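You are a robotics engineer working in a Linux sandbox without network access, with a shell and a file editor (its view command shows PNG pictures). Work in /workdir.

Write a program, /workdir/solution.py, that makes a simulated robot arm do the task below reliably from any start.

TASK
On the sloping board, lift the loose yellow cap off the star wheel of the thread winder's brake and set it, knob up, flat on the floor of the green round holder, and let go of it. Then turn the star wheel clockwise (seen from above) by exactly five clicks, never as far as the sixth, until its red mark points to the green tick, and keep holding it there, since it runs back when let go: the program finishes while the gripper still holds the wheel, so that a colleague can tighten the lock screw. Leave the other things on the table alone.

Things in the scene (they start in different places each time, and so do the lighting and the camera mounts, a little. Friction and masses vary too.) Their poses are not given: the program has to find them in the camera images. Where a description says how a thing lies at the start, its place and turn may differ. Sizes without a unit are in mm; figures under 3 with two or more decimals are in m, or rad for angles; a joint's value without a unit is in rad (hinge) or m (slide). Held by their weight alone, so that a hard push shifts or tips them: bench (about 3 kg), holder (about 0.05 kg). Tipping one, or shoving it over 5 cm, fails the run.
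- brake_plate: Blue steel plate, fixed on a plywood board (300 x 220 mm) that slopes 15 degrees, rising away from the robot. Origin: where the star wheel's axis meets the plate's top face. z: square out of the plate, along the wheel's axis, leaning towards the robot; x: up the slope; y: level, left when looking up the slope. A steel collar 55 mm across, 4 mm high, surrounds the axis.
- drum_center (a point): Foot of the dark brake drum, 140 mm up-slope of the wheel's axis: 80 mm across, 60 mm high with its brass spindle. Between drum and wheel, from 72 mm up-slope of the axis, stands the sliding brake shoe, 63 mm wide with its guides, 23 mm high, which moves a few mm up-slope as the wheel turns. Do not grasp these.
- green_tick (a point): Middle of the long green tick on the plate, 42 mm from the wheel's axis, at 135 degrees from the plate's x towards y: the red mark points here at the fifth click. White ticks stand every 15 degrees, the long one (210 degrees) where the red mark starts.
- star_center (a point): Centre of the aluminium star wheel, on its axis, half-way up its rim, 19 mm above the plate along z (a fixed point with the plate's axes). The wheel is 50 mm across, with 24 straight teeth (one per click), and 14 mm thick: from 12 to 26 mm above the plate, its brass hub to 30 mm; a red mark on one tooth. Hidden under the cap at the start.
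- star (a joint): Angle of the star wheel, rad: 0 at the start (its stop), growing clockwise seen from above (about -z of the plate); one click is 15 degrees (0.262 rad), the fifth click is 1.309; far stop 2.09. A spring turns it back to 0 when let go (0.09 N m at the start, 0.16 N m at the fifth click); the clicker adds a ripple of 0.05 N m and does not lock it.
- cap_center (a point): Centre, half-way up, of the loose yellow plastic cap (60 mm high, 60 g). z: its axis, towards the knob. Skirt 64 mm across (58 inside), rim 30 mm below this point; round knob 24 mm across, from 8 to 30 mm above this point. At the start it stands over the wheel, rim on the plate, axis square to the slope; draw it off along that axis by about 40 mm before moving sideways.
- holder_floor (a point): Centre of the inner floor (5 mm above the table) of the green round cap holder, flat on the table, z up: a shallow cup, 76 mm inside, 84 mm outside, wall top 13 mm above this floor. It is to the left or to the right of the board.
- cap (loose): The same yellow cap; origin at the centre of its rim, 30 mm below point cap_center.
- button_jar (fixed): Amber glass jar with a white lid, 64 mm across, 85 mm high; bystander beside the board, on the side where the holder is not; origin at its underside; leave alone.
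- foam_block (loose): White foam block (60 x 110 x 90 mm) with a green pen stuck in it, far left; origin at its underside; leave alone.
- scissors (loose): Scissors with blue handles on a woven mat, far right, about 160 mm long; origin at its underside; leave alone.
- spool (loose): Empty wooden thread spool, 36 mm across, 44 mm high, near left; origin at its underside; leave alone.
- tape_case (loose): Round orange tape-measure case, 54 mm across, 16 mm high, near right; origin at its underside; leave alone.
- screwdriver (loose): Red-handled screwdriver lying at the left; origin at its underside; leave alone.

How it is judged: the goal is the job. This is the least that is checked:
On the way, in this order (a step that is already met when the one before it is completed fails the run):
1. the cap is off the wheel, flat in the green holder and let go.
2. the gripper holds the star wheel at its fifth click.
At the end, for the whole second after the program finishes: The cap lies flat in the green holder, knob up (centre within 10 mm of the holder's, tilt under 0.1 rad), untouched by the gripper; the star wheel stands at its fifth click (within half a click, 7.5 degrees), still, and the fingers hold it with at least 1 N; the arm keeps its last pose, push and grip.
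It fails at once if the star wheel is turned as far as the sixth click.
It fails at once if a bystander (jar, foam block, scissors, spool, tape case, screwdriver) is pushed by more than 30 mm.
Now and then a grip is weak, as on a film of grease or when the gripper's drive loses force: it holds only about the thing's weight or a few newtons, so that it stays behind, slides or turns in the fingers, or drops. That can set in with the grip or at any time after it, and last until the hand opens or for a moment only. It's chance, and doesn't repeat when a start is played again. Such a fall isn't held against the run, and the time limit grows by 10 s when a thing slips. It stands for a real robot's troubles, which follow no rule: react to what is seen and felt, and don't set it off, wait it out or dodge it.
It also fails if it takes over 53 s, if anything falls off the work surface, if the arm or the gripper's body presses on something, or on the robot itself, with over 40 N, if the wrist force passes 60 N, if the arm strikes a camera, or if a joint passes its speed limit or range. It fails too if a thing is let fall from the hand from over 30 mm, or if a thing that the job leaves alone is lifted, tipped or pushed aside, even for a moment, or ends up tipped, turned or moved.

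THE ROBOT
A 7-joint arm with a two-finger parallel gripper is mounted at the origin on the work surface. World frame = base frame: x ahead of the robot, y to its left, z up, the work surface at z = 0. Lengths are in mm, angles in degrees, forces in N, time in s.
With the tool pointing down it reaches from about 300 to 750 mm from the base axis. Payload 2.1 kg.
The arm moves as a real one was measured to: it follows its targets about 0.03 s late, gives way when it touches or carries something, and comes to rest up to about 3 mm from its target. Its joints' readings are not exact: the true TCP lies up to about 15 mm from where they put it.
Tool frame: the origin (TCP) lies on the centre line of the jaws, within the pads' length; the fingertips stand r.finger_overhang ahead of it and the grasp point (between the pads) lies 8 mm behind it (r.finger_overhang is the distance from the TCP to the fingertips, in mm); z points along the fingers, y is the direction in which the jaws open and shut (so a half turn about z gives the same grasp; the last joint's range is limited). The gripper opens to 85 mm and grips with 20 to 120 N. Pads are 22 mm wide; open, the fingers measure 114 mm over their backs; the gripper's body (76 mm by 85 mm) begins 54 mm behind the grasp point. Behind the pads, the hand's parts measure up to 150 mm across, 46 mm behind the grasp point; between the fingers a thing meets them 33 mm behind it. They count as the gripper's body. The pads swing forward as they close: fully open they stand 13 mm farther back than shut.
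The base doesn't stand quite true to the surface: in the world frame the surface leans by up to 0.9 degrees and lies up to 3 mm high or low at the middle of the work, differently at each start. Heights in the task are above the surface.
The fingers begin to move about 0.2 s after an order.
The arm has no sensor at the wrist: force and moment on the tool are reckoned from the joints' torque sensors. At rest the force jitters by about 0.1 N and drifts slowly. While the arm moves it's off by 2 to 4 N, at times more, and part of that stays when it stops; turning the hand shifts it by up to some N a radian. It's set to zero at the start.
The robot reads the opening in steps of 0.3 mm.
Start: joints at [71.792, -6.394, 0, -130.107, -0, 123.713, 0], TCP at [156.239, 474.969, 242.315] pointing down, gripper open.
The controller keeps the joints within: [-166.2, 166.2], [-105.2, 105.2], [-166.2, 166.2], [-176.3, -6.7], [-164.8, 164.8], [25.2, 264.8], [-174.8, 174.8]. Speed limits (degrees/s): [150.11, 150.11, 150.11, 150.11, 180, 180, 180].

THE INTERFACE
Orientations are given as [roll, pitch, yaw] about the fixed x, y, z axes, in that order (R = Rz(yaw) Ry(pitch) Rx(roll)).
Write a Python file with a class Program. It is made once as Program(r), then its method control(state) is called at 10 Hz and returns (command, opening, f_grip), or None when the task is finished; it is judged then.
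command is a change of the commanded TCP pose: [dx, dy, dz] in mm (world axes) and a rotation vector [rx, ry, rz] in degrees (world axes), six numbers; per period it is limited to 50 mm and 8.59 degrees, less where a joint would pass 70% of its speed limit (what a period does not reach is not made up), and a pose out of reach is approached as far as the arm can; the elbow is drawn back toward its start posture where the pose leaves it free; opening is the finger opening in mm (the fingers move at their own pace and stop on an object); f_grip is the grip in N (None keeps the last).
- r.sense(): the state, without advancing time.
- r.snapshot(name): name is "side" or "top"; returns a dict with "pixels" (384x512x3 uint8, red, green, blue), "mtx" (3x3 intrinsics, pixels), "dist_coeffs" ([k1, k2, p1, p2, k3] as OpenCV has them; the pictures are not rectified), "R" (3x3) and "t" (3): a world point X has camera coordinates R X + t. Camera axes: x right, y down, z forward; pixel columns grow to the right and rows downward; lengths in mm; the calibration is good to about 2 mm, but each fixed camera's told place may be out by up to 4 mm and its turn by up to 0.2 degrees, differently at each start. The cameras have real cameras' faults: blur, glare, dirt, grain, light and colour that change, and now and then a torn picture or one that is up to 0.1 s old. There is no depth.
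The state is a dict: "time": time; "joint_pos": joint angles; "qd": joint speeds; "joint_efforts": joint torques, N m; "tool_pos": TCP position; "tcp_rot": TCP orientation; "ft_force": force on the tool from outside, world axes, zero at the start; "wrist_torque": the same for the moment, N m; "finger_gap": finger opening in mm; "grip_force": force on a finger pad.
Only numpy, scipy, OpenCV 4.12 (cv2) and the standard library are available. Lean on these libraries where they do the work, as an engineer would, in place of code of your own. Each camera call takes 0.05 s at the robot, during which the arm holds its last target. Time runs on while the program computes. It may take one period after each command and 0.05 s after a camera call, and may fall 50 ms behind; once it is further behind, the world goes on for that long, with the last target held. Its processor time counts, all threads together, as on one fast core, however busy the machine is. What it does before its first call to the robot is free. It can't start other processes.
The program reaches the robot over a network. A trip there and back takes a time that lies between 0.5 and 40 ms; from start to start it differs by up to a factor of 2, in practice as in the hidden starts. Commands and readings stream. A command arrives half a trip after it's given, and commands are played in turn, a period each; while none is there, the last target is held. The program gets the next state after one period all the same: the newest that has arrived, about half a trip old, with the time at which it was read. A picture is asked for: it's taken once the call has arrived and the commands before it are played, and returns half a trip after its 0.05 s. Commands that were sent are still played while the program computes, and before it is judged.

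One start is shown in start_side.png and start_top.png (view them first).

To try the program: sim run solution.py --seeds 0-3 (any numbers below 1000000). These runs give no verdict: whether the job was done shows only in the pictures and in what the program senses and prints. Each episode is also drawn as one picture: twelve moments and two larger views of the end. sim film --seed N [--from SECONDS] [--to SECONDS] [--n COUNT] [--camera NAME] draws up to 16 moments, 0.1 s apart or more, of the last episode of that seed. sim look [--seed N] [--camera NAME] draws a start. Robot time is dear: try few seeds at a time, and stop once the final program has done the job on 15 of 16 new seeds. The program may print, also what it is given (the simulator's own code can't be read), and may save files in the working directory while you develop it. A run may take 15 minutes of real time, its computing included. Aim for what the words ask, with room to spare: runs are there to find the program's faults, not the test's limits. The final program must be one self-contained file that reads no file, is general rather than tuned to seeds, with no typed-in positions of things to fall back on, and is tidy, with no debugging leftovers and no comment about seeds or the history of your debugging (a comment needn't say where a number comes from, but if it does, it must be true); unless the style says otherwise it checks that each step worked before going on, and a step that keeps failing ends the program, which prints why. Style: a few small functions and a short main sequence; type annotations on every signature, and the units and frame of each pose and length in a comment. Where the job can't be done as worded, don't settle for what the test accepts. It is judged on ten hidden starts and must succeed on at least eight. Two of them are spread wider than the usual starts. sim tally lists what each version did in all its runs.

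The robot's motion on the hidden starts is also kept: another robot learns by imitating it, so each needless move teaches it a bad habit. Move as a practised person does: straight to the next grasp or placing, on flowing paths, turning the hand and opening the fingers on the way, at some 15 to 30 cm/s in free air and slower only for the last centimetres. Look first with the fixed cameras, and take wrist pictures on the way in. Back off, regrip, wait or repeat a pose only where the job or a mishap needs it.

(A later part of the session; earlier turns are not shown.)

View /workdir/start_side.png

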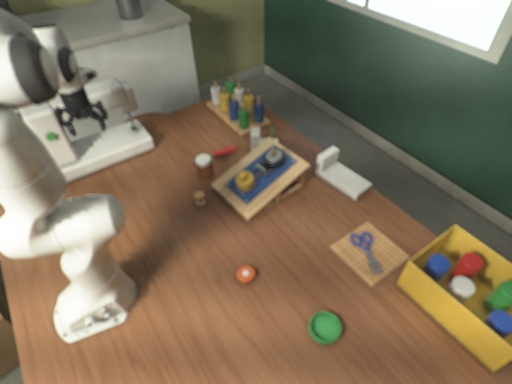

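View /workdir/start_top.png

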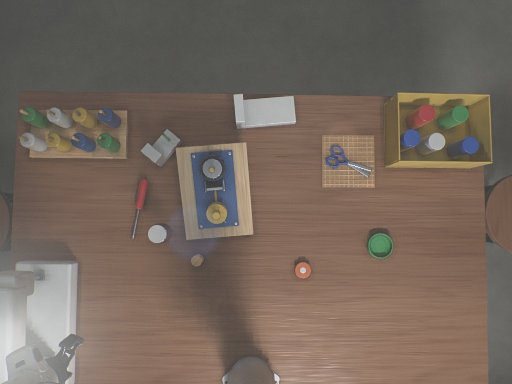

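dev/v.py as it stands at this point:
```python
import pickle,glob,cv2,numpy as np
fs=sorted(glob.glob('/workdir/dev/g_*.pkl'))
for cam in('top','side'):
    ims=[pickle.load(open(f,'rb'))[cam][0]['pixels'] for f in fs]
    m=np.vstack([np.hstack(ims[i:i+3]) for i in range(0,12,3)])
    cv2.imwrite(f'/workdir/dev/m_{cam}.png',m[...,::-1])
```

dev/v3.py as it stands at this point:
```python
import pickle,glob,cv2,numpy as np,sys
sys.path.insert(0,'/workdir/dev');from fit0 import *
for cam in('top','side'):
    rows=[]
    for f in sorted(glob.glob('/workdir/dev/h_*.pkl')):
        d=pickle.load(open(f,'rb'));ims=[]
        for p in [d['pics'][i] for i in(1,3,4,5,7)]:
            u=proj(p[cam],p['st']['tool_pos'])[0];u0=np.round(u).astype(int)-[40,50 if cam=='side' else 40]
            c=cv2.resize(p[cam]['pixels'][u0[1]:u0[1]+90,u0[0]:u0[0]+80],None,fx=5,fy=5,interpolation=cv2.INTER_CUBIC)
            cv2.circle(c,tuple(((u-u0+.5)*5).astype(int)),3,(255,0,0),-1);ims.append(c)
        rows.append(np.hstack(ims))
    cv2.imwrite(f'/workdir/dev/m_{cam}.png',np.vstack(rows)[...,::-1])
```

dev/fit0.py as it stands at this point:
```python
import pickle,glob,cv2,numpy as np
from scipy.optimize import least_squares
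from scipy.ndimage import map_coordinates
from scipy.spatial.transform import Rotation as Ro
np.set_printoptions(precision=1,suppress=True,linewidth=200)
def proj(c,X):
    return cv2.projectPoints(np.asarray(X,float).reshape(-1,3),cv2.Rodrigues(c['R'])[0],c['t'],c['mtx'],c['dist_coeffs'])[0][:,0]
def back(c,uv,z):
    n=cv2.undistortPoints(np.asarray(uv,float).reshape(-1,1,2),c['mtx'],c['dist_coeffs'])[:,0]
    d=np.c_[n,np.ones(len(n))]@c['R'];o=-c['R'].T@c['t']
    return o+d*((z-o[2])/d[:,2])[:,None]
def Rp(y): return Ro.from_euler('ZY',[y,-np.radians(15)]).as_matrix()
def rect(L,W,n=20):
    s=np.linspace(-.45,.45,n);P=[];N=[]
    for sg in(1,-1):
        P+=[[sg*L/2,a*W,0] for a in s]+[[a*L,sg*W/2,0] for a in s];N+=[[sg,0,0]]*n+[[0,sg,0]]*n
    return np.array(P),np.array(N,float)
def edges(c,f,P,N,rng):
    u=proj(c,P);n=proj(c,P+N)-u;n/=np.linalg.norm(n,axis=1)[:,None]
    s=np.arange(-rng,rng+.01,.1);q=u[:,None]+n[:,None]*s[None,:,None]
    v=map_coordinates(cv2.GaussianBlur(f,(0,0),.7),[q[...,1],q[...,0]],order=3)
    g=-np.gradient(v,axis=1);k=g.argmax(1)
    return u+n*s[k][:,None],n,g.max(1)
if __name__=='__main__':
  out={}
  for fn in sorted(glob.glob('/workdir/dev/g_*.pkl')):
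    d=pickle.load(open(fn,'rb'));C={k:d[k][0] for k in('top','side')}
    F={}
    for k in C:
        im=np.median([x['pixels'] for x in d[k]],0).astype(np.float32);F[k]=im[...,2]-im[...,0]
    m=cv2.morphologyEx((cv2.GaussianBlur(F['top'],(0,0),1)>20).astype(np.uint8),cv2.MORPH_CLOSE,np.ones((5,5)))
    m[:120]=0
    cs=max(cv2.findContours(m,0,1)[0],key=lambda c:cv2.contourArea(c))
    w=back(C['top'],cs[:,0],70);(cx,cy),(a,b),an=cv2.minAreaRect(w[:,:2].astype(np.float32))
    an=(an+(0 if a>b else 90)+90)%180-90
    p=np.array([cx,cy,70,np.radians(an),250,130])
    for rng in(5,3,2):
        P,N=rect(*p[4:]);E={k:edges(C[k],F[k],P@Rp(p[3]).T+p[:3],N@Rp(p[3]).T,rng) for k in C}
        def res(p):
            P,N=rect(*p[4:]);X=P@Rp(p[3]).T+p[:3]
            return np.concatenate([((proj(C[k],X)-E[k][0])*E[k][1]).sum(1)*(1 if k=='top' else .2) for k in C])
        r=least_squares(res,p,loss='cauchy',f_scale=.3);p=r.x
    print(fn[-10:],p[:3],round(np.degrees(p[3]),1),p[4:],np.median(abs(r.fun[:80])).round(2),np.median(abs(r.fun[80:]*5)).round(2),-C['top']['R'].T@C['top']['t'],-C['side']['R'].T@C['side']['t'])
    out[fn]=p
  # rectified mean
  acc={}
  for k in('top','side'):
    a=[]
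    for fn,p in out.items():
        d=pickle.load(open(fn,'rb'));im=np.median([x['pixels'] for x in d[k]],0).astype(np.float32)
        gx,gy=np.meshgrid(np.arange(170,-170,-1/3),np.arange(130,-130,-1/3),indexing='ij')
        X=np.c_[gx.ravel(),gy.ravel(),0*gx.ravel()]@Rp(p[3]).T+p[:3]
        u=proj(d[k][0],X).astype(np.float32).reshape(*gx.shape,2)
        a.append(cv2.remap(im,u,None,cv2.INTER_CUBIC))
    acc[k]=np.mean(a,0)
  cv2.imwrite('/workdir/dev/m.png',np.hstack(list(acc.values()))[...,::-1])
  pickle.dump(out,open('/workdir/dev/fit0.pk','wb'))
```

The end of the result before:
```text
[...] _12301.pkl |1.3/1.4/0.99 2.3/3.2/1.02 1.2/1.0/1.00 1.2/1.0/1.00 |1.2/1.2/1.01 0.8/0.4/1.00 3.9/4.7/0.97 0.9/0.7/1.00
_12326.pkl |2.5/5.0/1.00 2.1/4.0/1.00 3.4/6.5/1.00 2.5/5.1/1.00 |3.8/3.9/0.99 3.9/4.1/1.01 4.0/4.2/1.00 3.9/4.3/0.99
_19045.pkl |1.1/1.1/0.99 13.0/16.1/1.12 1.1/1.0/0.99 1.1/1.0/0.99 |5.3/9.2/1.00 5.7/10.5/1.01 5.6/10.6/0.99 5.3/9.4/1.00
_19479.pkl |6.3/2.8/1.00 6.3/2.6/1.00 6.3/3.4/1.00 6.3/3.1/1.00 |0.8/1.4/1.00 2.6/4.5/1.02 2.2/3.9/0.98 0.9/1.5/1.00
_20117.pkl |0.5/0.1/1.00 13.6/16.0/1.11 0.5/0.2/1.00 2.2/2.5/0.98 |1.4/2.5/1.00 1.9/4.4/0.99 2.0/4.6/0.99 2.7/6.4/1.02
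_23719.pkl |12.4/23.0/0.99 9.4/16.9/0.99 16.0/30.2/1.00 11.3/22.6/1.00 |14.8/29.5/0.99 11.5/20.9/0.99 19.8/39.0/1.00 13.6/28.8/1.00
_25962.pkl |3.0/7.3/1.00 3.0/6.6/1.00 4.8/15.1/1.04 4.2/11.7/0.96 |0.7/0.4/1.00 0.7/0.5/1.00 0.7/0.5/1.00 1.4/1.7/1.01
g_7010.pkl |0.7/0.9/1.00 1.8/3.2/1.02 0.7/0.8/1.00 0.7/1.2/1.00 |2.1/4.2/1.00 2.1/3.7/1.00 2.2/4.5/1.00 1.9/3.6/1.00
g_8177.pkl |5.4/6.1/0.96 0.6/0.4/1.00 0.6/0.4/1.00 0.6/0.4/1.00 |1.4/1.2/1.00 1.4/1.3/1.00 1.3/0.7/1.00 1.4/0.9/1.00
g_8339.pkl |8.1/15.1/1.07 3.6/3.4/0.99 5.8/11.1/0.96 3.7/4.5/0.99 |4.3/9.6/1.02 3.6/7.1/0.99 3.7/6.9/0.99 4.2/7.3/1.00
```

```bash
cd /workdir; cat > dev/vis.py <<'E'
from __future__ import annotations
from dataclasses import dataclass
import cv2, numpy as np
from scipy.ndimage import map_coordinates
from scipy.optimize import least_squares, minimize
from scipy.spatial.transform import Rotation
Array=np.ndarray
BLUR={'top':.55,'side':1.3}
@dataclass
class Pose:
    p: Array
    rot: Rotation
    def at(self,local): return self.p+self.rot.apply(local)
@dataclass
class View:
    name:str; light:Array; mtx:Array; dist:Array; rot:Array; t:Array
    def project(self,pts):
        return cv2.projectPoints(np.reshape(pts,(-1,3)).astype(float),cv2.Rodrigues(self.rot)[0],self.t,self.mtx,self.dist)[0][:,0]
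    def unproject(self,px,z):
        n=cv2.undistortPoints(np.reshape(px,(-1,1,2)).astype(float),self.mtx,self.dist)[:,0]
        rays=np.c_[n,np.ones(len(n))]@self.rot;eye=-self.rot.T@self.t
        return eye+rays*((z-eye[2])/rays[:,2:])
def view(name,shots):
    s=shots[0];return View(name,(np.mean([x['pixels'] for x in shots],0,dtype=np.float32)/255)**2.2,s['mtx'],s['dist_coeffs'],s['R'],s['t'])
def cylinder(r,z0,z1,x=0.,y=0.):
    a=np.linspace(0,2*np.pi,32,endpoint=False)
    return np.vstack([np.c_[x+r*np.cos(a),y+r*np.sin(a),np.full(32,z)] for z in(z0,z1)])
def box(xs,ys,zs): return np.array([[x,y,z] for x in xs for y in ys for z in zs],float)
def link(joints,r,hw):
    a=np.linspace(0,2*np.pi,8,endpoint=False)
    return np.array([[x,y+r*np.cos(t),z+r*np.sin(t)] for y,z in joints for t in a for x in(-hw,hw)])
D=dict(padw=11.,padt=7.,folr=5.,folw=11.,cor=5.,cow=12.,spr=5.,spw=17.,drr=6.,drw=9.,bw=22.,bz=-87.,br=36.,ky=68.2,kz=-53.2,tip=-2.2,bs=1.3,bt=.55,ey=62.1,ez=-100.5)
def hand(gap,D=D):
    a0=np.arcsin(37/57.5);a=np.arcsin((37+(gap-85.4)/2)/57.5)
    s=57.5*np.array([np.sin(a)-np.sin(a0),np.cos(a)-np.cos(a0)])
    v=np.array([D['ey']-30.6,D['ez']+96.7]);c,n=np.cos(a0-a),np.sin(a0-a)
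    elbow=np.array([30.6,-96.7])+[c*v[0]-n*v[1],n*v[0]+c*v[1]]
    knuckle,heel=s+[D['ky'],D['kz']],s+[50.2,-46.7]
    F=[box((-D['padw'],D['padw']),s[0]+np.array([42.7,42.7+D['padt']]),s[1]+np.array([-40,D['tip']])),
       link([knuckle,heel,s+[49,-36]],D['folr'],D['folw']),link([elbow,knuckle],D['cor'],D['cow']),
       link([(13.2,-90.7),heel],D['spr'],D['spw']),link([(30.6,-96.7),elbow],D['drr'],D['drw'])]
    return F+[f*[1,-1,1] for f in F]+[np.r_[cylinder(D['br'],-162,-135),link([(-30,-97),(30,-97),(-13,D['bz']),(13,D['bz'])],10,D['bw'])]]
def wrist(q7):
    back=Rotation.from_euler('z',-q7,degrees=True)
    return [cylinder(47,-158,-340),Rotation.from_euler('z',45,degrees=True).apply(box((0,92),(-36,36),(-165,-215))),
            back.apply(np.r_[cylinder(47,-215,-330),box((-140,-60),(-60,110),(-215,-330))])]
CAP=[[cylinder(32,0,38)],[cylinder(32,38,38)],[cylinder(12,38,60)]]
def place(pose,layers): return [[pose.at(s) for s in l] for l in layers]
def cover(v,layers,corner,size):
    lab=np.zeros((size[1]*6,size[0]*6),np.uint8)
    for k,l in enumerate(layers,1):
        for s in l:
            cv2.fillConvexPoly(lab,cv2.convexHull(np.round(((v.project(s)-corner+.5)*6-.5)*16).astype(np.int32)),k,shift=4)
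    return np.array([cv2.resize((lab==k).astype(np.float32),tuple(size),interpolation=cv2.INTER_AREA) for k in range(len(layers)+1)])
def match(v,layers,hidden=(),empty=None,reach=6,blur=None,start=None,dbg=None):
    px=v.project(np.vstack([s for l in layers for s in l]))
    corner=np.floor(px.min(0)).astype(int)-2*reach-6;size=np.ceil(px.max(0)).astype(int)+2*reach+6-corner
    cov=np.array([cv2.GaussianBlur(c,(0,0),blur or BLUR[v.name]) for c in cover(v,layers,corner,size)])
    hid=cv2.dilate(cover(v,[hidden],corner,size)[1],np.ones((3,3)))>.3
    def problem(centre,margin):
        near=cv2.dilate((cov[0]<.5).astype(np.uint8),cv2.getStructuringElement(cv2.MORPH_ELLIPSE,(2*margin+1,)*2))>0
        rows,cols=np.nonzero(near&~hid);rows,cols=rows+centre[1],cols+centre[0]
        at=(np.clip(rows+corner[1],0,383),np.clip(cols+corner[0],0,511))
        seen=v.light[at].T;behind=np.ones_like(seen) if empty is None else empty.light[at].T
        base=1/(cv2.blur(v.light,(3,3))[at].T+.02)
        def misfit(shift):
            c=np.array([map_coordinates(x,[rows-shift[1],cols-shift[0]],order=1,mode='nearest') for x in cov]).T
            A=np.repeat(c[None],3,0);A[:,:,0]*=behind;w=base
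            for _ in range(2):
                Aw=(A*w[...,None]).transpose(0,2,1)
                col=np.linalg.solve(Aw@A+1e-3*np.eye(len(cov)),Aw@seen[...,None])
                pred=np.maximum((A@col)[...,0],0)
                e=((np.sqrt(pred+.005)-np.sqrt(seen+.005))**2).mean(0)/(.12**2*seen.mean())
                w=base/(1+e)
            if dbg is not None:
                im=np.zeros((2,384,512,3),np.float32);im[0][at]=seen.T;im[1][at]=pred.T
                dbg[:]=[np.hstack(im[:,max(corner[1],0):corner[1]+size[1],max(corner[0],0):corner[0]+size[0]])**(1/2.2)*255,col[...,0]]
            return np.log1p(e).mean()
        return misfit
    if start is None:
        f=problem((0,0),reach+2);g=range(-reach,reach+1,2)
        start=min(((a,b) for a in g for b in g),key=f)
    c=np.round(start).astype(int);f=problem(c,3)
    r=minimize(f,start,method='Nelder-Mead',options=dict(initial_simplex=np.array(start)+[[0,0],[.8,0],[0,.8]],xatol=.04,fatol=1))
    f(r.x)
    return r.x,r.fun
E
cat > dev/t1.py <<'E'
import sys,pickle,glob,time;sys.path.insert(0,'/workdir/dev')
from vis import *
np.set_printoptions(precision=2,suppress=True,linewidth=200)
def tp(st): return Pose(st['tool_pos'],Rotation.from_euler('xyz',st['tcp_rot'],degrees=True))
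def tile(ims,n,path,z=4):
    h=max(i.shape[0] for i in ims);w=max(i.shape[1] for i in ims)
    ims=[np.pad(i,((0,h-i.shape[0]),(0,w-i.shape[1]),(0,0))) for i in ims];ims+=[ims[0]*0]*(-len(ims)%n)
    m=np.vstack([np.hstack(ims[i:i+n]) for i in range(0,len(ims),n)]).clip(0,255).astype(np.uint8)
    cv2.imwrite(path,cv2.resize(m,None,fx=z,fy=z,interpolation=cv2.INTER_NEAREST)[...,::-1])
cases=[]
for f in sorted(glob.glob('/workdir/dev/h_*.pkl')):
    d=pickle.load(open(f,'rb'))
    for cam in('top','side'):
        for p in d['pics'][1:]:
            cases.append((f,cam,view(cam,[p[cam]]),view(cam,[d['pics'][0][cam]]),p['st'],p['tag']))
def run(c,D,**k):
    f,cam,v,e,st,tag=c;T=tp(st)
    return match(v,place(T,[hand(st['finger_gap'],D)]),place(T,[wrist(st['joint_pos'][6])])[0],e,blur=D['bs' if cam=='side' else 'bt'],**k)
if __name__=='__main__':
    if len(sys.argv)>1: D.update(pickle.load(open('/workdir/dev/D.pk','rb')))
    ims=[]
    for c in cases:
        dbg=[];t=time.time();s,q=run(c,D,dbg=dbg);print(c[0][-9:],c[1],c[5],s,'%.3f %.2fs'%(q,time.time()-t))
        if c[5] in((90,90,85),(135,90,85),(180,90,85)): ims.append(dbg[0])
    tile(ims,3,'/workdir/dev/m.png',3)
E
OMP_NUM_THREADS=1 python3 dev/t1.py
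```

View /workdir/dev/m.png

```text
_1013.pkl top (90, 90, 85) [0. 0.] 0.441 0.05s
_1013.pkl top (90, 90, 50) [0. 0.] 0.357 0.04s
_1013.pkl top (135, 90, 85) [ 0.02 -0.01] 0.391 0.04s
_1013.pkl top (135, 90, 50) [0.2  0.12] 0.291 0.04s
_1013.pkl top (180, 90, 85) [-0.    2.35] 0.748 0.04s
_1013.pkl top (180, 90, 50) [-0.    2.56] 0.689 0.04s
_1013.pkl top (45, 90, 70) [0. 0.] 0.361 0.04s
_1013.pkl side (90, 90, 85) [-0.8   1.84] 0.877 0.05s
_1013.pkl side (90, 90, 50) [-0.94  2.29] 1.009 0.04s
_1013.pkl side (135, 90, 85) [-0.62  3.28] 0.849 0.05s
_1013.pkl side (135, 90, 50) [-0.74  3.36] 0.793 0.05s
_1013.pkl side (180, 90, 85) [-1.13  2.77] 0.784 0.05s
_1013.pkl side (180, 90, 50) [-1.    2.98] 0.664 0.05s
_1013.pkl side (45, 90, 70) [-0.76  2.37] 0.922 0.05s
11161.pkl top (90, 90, 85) [0.99 0.44] 0.612 0.04s
11161.pkl top (90, 90, 50) [1.   0.43] 0.511 0.04s
11161.pkl top (135, 90, 85) [1.   0.22] 0.834 0.04s
11161.pkl top (135, 90, 50) [1.01 0.65] 0.817 0.04s
11161.pkl top (180, 90, 85) [-0.99  4.44] 1.263 0.05s
11161.pkl top (180, 90, 50) [0.64 0.06] 1.198 0.03s
11161.pkl top (45, 90, 70) [1.01 0.22] 0.656 0.04s
11161.pkl side (90, 90, 85) [0.12 1.16] 0.672 0.04s
11161.pkl side (90, 90, 50) [0.33 1.51] 0.732 0.05s
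11161.pkl side (135, 90, 85) [0.87 1.29] 0.992 0.05s
11161.pkl side (135, 90, 50) [0.65 1.33] 0.736 0.05s
11161.pkl side (180, 90, 85) [0.5  1.72] 0.578 0.05s
11161.pkl side (180, 90, 50) [0.51 1.71] 0.574 0.05s
11161.pkl side (45, 90, 70) [-0.06  0.69] 0.752 0.05s
20117.pkl top (90, 90, 85) [-1.23  3.01] 0.771 0.04s
20117.pkl top (90, 90, 50) [-1.25  2.93] 0.561 0.04s
20117.pkl top (135, 90, 85) [-2.07  3.01] 0.230 0.04s
20117.pkl top (135, 90, 50) [ 0.35 -1.54] 0.204 0.04s
20117.pkl top (180, 90, 85) [-1.    3.36] 0.634 0.05s
20117.pkl top (180, 90, 50) [-1.    2.92] 0.705 0.04s
20117.pkl top (45, 90, 70) [-1.   3.5] 0.462 0.04s
20117.pkl side (90, 90, 85) [-0.76  2.62] 0.956 0.05s
20117.pkl side (90, 90, 50) [-0.37  3.28] 0.832 0.05s
20117.pkl side (135, 90, 85) [-1.11  2.78] 0.795 0.05s
20117.pkl side (135, 90, 50) [-0.67  3.13] 0.834 0.05s
20117.pkl side (180, 90, 85) [-1.01  3.21] 1.007 0.04s
20117.pkl side (180, 90, 50) [-0.82  3.23] 0.714 0.05s
20117.pkl side (45, 90, 70) [-0.91  2.58] 0.838 0.05s
```

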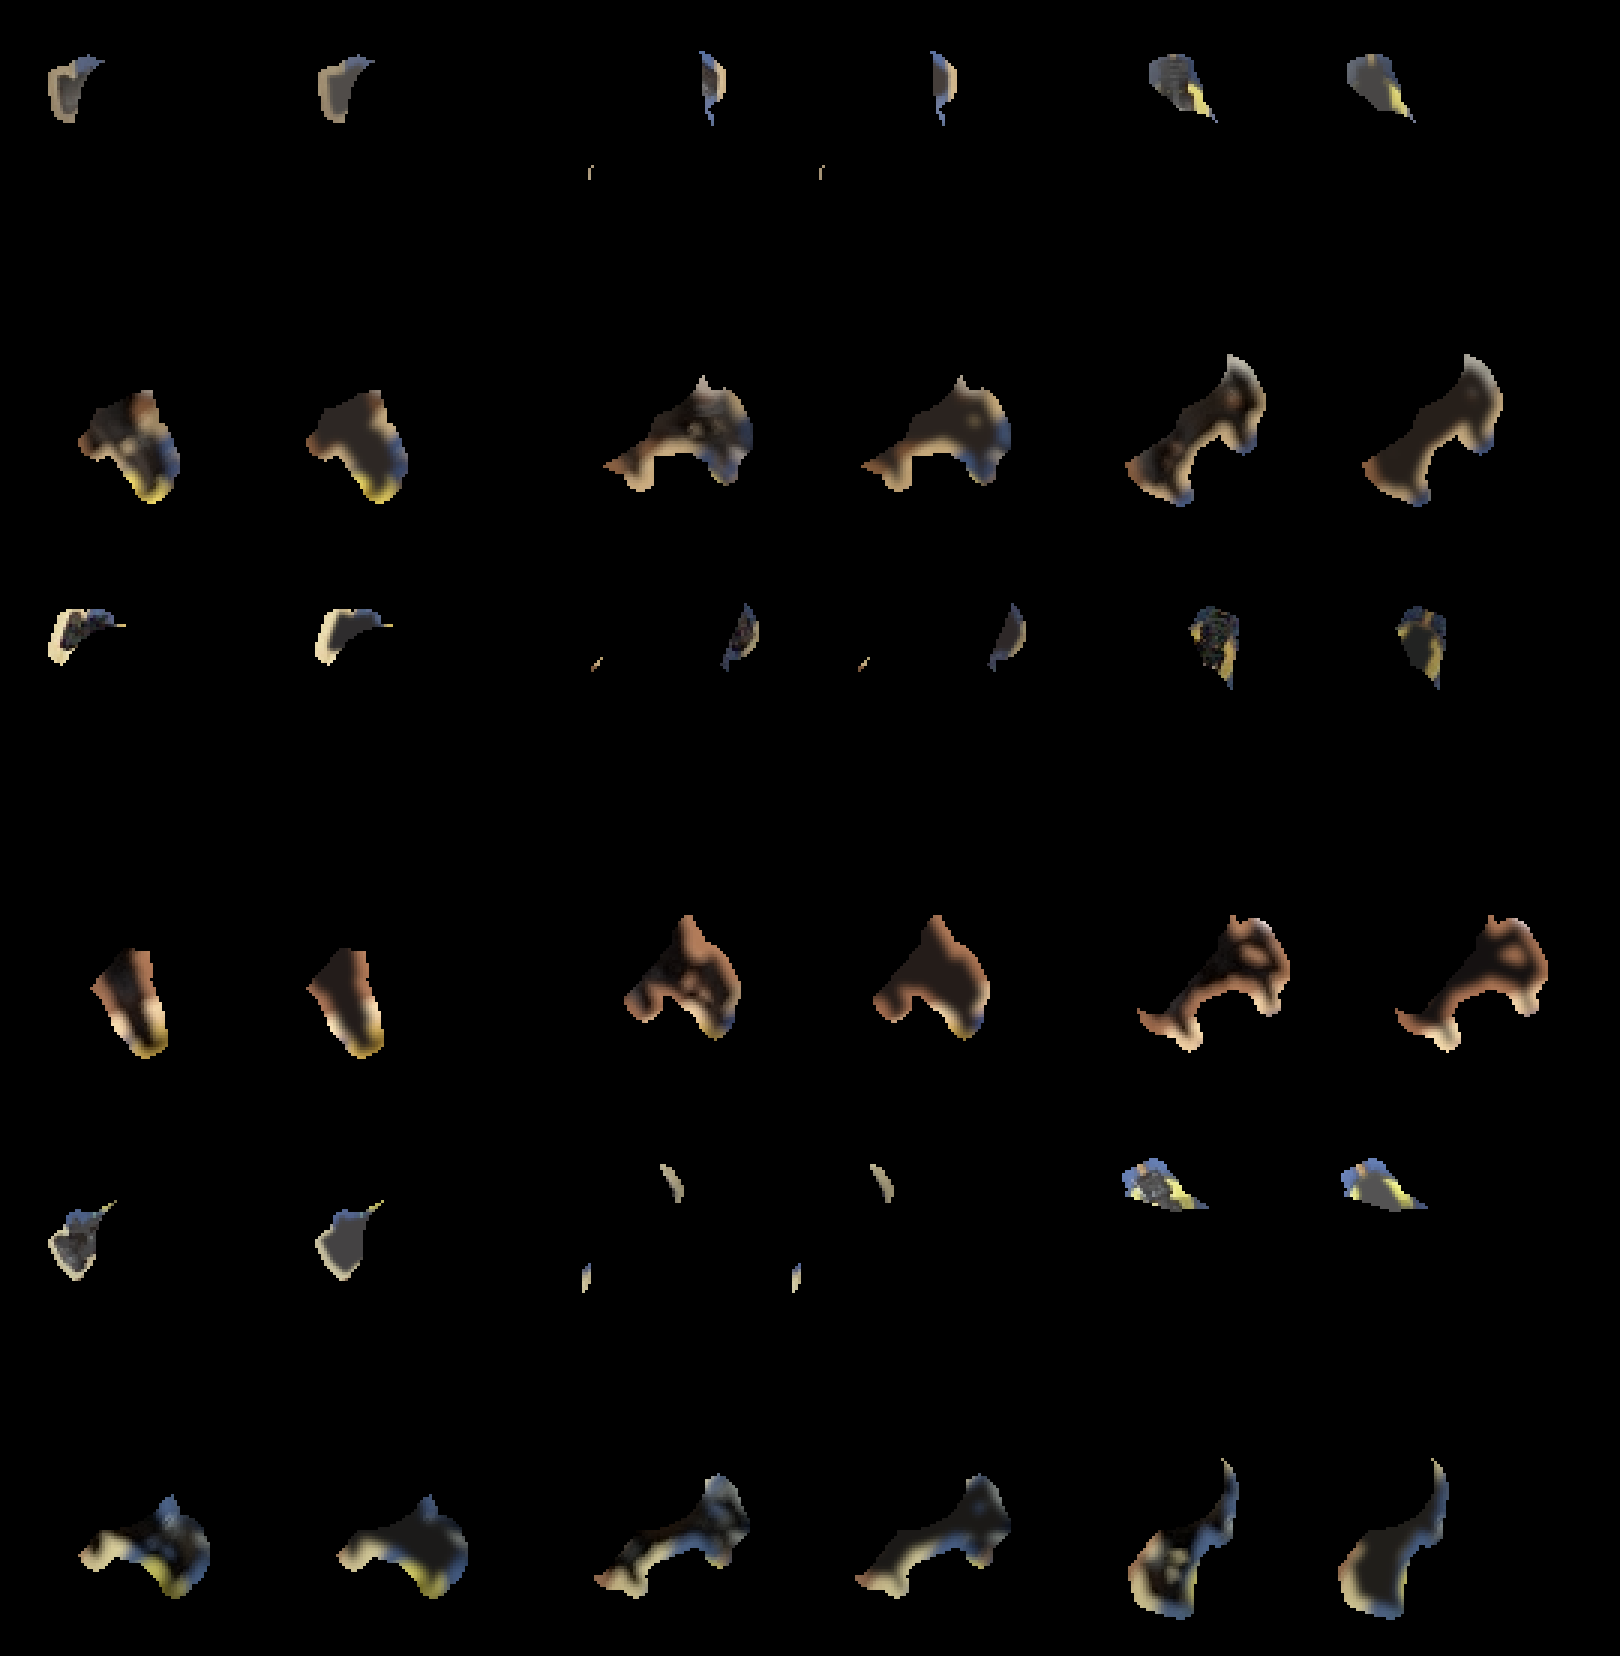

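```bash
cd /workdir; python3 - <<'E'
s=open('dev/vis.py').read()
s=s.replace("""    return np.array([cv2.resize((lab==k).astype(np.float32),tuple(size),interpolation=cv2.INTER_AREA) for k in range(len(layers)+1)])""","""    return np.array([cv2.resize((lab==k).astype(np.float32),tuple(size*3),interpolation=cv2.INTER_AREA) for k in range(len(layers)+1)])""")
s=s.replace("blur or BLUR[v.name])","3*(blur or BLUR[v.name]))").replace("corner,size)[1],np.ones((3,3)))>.3","corner,size)[1,1::3,1::3].copy(),np.ones((3,3)))>.3").replace("(cov[0]<.5)","(cov[0,1::3,1::3]<.6)")
s=s.replace("[rows-shift[1],cols-shift[0]]","[3*(rows-shift[1])+1,3*(cols-shift[0])+1]")
s=s.replace("    r=minimize(","    if reach==0: return f(start)\n    r=minimize(")
s=s.replace("link([(13.2,-90.7),heel],D['spr'],D['spw']),","link([(13.2,-90.7),heel],D['spr'],D['spt'])+[D['spw'],0,0],link([(13.2,-90.7),heel],D['spr'],D['spt'])-[D['spw'],0,0],link([np.array((13.2,-90.7))*(1-k)+heel*k for k in(D['w0']/50,D['w1']/50)],D['wr'],D['spw']),")
s=s.replace("spw=17.","spw=15.,spt=3.,w0=10.,w1=30.,wr=3.,hr=0.,hy=49.,hz=-36.,bh=30.,bq=10.").replace("s+[49,-36]","s+[D['hy'],D['hz']]").replace("[(-30,-97),(30,-97),","[(-D['bh'],-97),(D['bh'],-97),").replace("],10,D['bw'])","],D['bq'],D['bw'])")
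s=s.replace("box((-140,-60),(-60,110),(-215,-330))","box((-135,-50),(-50,50),(-230,-320))").replace("cylinder(47,-158,-340)","cylinder(45,-160,-330)")
open('dev/vis.py','w').write(s)
E
cat > dev/cal.py <<'E'
from t1 import *
from multiprocessing import Pool
cv2.setNumThreads(1)
cases[:]=[c for c in cases if not(c[1]=='top' and c[5][0]==135)]
keys=sorted({c[:2] for c in cases})
def one(a):
    i,D,s=a;return run(cases[i],D,start=s,reach=0)
def free(a): return run(cases[a[0]],a[1])[0]
with Pool(4) as P:
    def tot(D,S,k=None): return sum(P.map(one,[(i,D,S[c[:2]]) for i,c in enumerate(cases) if k is None or c[:2]==k]))
    for it,step in enumerate((2,2,1.5,1,1,.7,.5)):
        fr=P.map(free,[(i,D) for i in range(len(cases))])
        S={k:np.median([s for s,c in zip(fr,cases) if c[:2]==k],0) for k in keys}
        best=tot(D,S)
        for k in D:
            if k in('hr','padw','tip'): continue
            for sg in(1,-1):
                E=dict(D);E[k]+=sg*step*(.08 if k in('bs','bt') else 1)
                if k in('spt','wr','folr','cor','spr','drr') and E[k]<1: continue
                t=tot(E,S)
                if t<best: best=t;D.update(E);break
        print(it,best,np.mean([abs(s-S[c[:2]]) for s,c in zip(fr,cases)],0),{k:round(v,2) for k,v in D.items()},flush=True)
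pickle.dump(D,open('/workdir/dev/D.pk','wb'))
E
export OMP_NUM_THREADS=1 OPENBLAS_NUM_THREADS=1; time python3 dev/cal.py; python3 dev/t1.py 1
```

View /workdir/dev/m.png

```text
0 23.752655913226537 [0.19 0.46] {'padw': 11.0, 'padt': 9.0, 'folr': 7.0, 'folw': 9.0, 'cor': 5.0, 'cow': 12.0, 'spr': 3.0, 'spw': 13.0, 'spt': 3.0, 'w0': 10.0, 'w1': 32.0, 'wr': 5.0, 'hr': 0.0, 'hy': 47.0, 'hz': -38.0, 'bh': 28.0, 'bq': 8.0, 'drr': 4.0, 'drw': 7.0, 'bw': 20.0, 'bz': -85.0, 'br': 38.0, 'ky': 68.2, 'kz': -53.2, 'tip': -2.2, 'bs': 1.46, 'bt': 0.39, 'ey': 62.1, 'ez': -100.5}
1 22.498214692323817 [0.21 0.43] {'padw': 11.0, 'padt': 9.0, 'folr': 7.0, 'folw': 7.0, 'cor': 5.0, 'cow': 12.0, 'spr': 5.0, 'spw': 13.0, 'spt': 3.0, 'w0': 10.0, 'w1': 34.0, 'wr': 5.0, 'hr': 0.0, 'hy': 47.0, 'hz': -40.0, 'bh': 26.0, 'bq': 6.0, 'drr': 6.0, 'drw': 5.0, 'bw': 20.0, 'bz': -83.0, 'br': 40.0, 'ky': 68.2, 'kz': -53.2, 'tip': -2.2, 'bs': 1.46, 'bt': 0.39, 'ey': 62.1, 'ez': -100.5}
2 21.73122563526611 [0.15 0.33] {'padw': 11.0, 'padt': 10.5, 'folr': 7.0, 'folw': 7.0, 'cor': 6.5, 'cow': 12.0, 'spr': 5.0, 'spw': 13.0, 'spt': 3.0, 'w0': 10.0, 'w1': 34.0, 'wr': 5.0, 'hr': 0.0, 'hy': 47.0, 'hz': -41.5, 'bh': 26.0, 'bq': 6.0, 'drr': 4.5, 'drw': 5.0, 'bw': 18.5, 'bz': -81.5, 'br': 41.5, 'ky': 68.2, 'kz': -53.2, 'tip': -2.2, 'bs': 1.46, 'bt': 0.39, 'ey': 62.1, 'ez': -99.0}
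3 21.689522272222497 [0.15 0.34] {'padw': 11.0, 'padt': 10.5, 'folr': 6.0, 'folw': 7.0, 'cor': 6.5, 'cow': 12.0, 'spr': 6.0, 'spw': 13.0, 'spt': 3.0, 'w0': 10.0, 'w1': 34.0, 'wr': 5.0, 'hr': 0.0, 'hy': 47.0, 'hz': -40.5, 'bh': 25.0, 'bq': 7.0, 'drr': 3.5, 'drw': 5.0, 'bw': 17.5, 'bz': -80.5, 'br': 40.5, 'ky': 68.2, 'kz': -52.2, 'tip': -2.2, 'bs': 1.46, 'bt': 0.31, 'ey': 62.1, 'ez': -98.0}
4 21.444252931398164 [0.14 0.27] {'padw': 11.0, 'padt': 10.5, 'folr': 6.0, 'folw': 7.0, 'cor': 6.5, 'cow': 12.0, 'spr': 6.0, 'spw': 13.0, 'spt': 3.0, 'w0': 10.0, 'w1': 34.0, 'wr': 5.0, 'hr': 0.0, 'hy': 47.0, 'hz': -41.5, 'bh': 25.0, 'bq': 8.0, 'drr': 3.5, 'drw': 5.0, 'bw': 16.5, 'bz': -79.5, 'br': 40.5, 'ky': 68.2, 'kz': -51.2, 'tip': -2.2, 'bs': 1.46, 'bt': 0.31, 'ey': 62.1, 'ez': -98.0}
5 21.128453813067924 [0.12 0.27] {'padw': 11.0, 'padt': 10.5, 'folr': 6.0, 'folw': 7.0, 'cor': 6.5, 'cow': 12.0, 'spr': 6.0, 'spw': 12.3, 'spt': 3.7, 'w0': 10.0, 'w1': 33.3, 'wr': 4.3, 'hr': 0.0, 'hy': 46.3, 'hz': -42.2, 'bh': 24.3, 'bq': 8.7, 'drr': 3.5, 'drw': 5.0, 'bw': 15.8, 'bz': -78.8, 'br': 40.5, 'ky': 68.2, 'kz': -51.9, 'tip': -2.2, 'bs': 1.4, 'bt': 0.31, 'ey': 62.8, 'ez': -97.3}
6 21.00269022300393 [0.12 0.27] {'padw': 11.0, 'padt': 10.5, 'folr': 5.5, 'folw': 7.5, 'cor': 6.5, 'cow': 12.0, 'spr': 6.0, 'spw': 11.8, 'spt': 3.7, 'w0': 10.0, 'w1': 33.3, 'wr': 4.3, 'hr': 0.0, 'hy': 46.3, 'hz': -41.7, 'bh': 24.3, 'bq': 9.2, 'drr': 4.0, 'drw': 5.0, 'bw': 15.3, 'bz': -78.3, 'br': 40.5, 'ky': 68.2, 'kz': -51.9, 'tip': -2.2, 'bs': 1.4, 'bt': 0.31, 'ey': 62.8, 'ez': -96.8}
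_1013.pkl top (90, 90, 85) [0.41 0.19] 0.330 0.04s
_1013.pkl top (90, 90, 50) [0.14 0.19] 0.288 0.04s
_1013.pkl top (135, 90, 85) [-0.16  0.61] 0.300 0.04s
_1013.pkl top (135, 90, 50) [0.34 0.42] 0.235 0.04s
_1013.pkl top (180, 90, 85) [0.35 0.53] 0.495 0.04s
_1013.pkl top (180, 90, 50) [0.17 0.93] 0.603 0.04s
_1013.pkl top (45, 90, 70) [0.37 0.09] 0.256 0.04s
_1013.pkl side (90, 90, 85) [-1.02  1.26] 0.654 0.05s
_1013.pkl side (90, 90, 50) [-0.84  2.08] 0.667 0.05s
_1013.pkl side (135, 90, 85) [-0.72  2.78] 0.791 0.06s
_1013.pkl side (135, 90, 50) [-0.84  2.73] 0.651 0.06s
_1013.pkl side (180, 90, 85) [-0.97  2.63] 0.631 0.06s
_1013.pkl side (180, 90, 50) [-1.01  2.58] 0.555 0.06s
_1013.pkl side (45, 90, 70) [-0.73  2.25] 0.671 0.06s
11161.pkl top (90, 90, 85) [1.25 0.58] 0.499 0.04s
11161.pkl top (90, 90, 50) [0.9  0.46] 0.576 0.04s
11161.pkl top (135, 90, 85) [0.34 0.67] 0.726 0.04s
11161.pkl top (135, 90, 50) [0.94 0.73] 0.811 0.04s
11161.pkl top (180, 90, 85) [0.77 1.65] 1.366 0.07s
11161.pkl top (180, 90, 50) [0.82 0.92] 1.115 0.04s
11161.pkl top (45, 90, 70) [1.11 0.53] 0.584 0.04s
11161.pkl side (90, 90, 85) [-0.15  0.31] 0.446 0.04s
11161.pkl side (90, 90, 50) [0.09 0.74] 0.482 0.04s
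11161.pkl side (135, 90, 85) [0.45 0.66] 0.621 0.05s
11161.pkl side (135, 90, 50) [0.27 0.5 ] 0.446 0.05s
11161.pkl side (180, 90, 85) [0.36 1.26] 0.468 0.05s
11161.pkl side (180, 90, 50) [0.4  1.21] 0.483 0.05s
11161.pkl side (45, 90, 70) [-0.01  0.53] 0.483 0.05s
20117.pkl top (90, 90, 85) [-1.02  2.8 ] 0.522 0.04s
20117.pkl top (90, 90, 50) [-1.16  3.  ] 0.430 0.04s
20117.pkl top (135, 90, 85) [-1.26  4.  ] 0.263 0.04s
20117.pkl top (135, 90, 50) [-1.34  3.51] 0.084 0.04s
20117.pkl top (180, 90, 85) [-0.56  3.81] 0.647 0.04s
20117.pkl top (180, 90, 50) [-0.84  3.04] 0.770 0.04s
20117.pkl top (45, 90, 70) [-1.03  2.79] 0.526 0.04s
20117.pkl side (90, 90, 85) [-0.38  2.75] 0.670 0.05s
20117.pkl side (90, 90, 50) [-0.33  2.75] 0.619 0.05s
20117.pkl side (135, 90, 85) [-0.55  3.23] 0.672 0.05s
20117.pkl side (135, 90, 50) [-0.42  3.19] 0.628 0.05s
20117.pkl side (180, 90, 85) [-0.74  2.88] 0.681 0.05s
20117.pkl side (180, 90, 50) [-0.72  2.79] 0.575 0.05s
20117.pkl side (45, 90, 70) [-0.53  2.71] 0.594 0.05s

real	0m17.845s
user	0m57.175s
sys	0m0.917s
```

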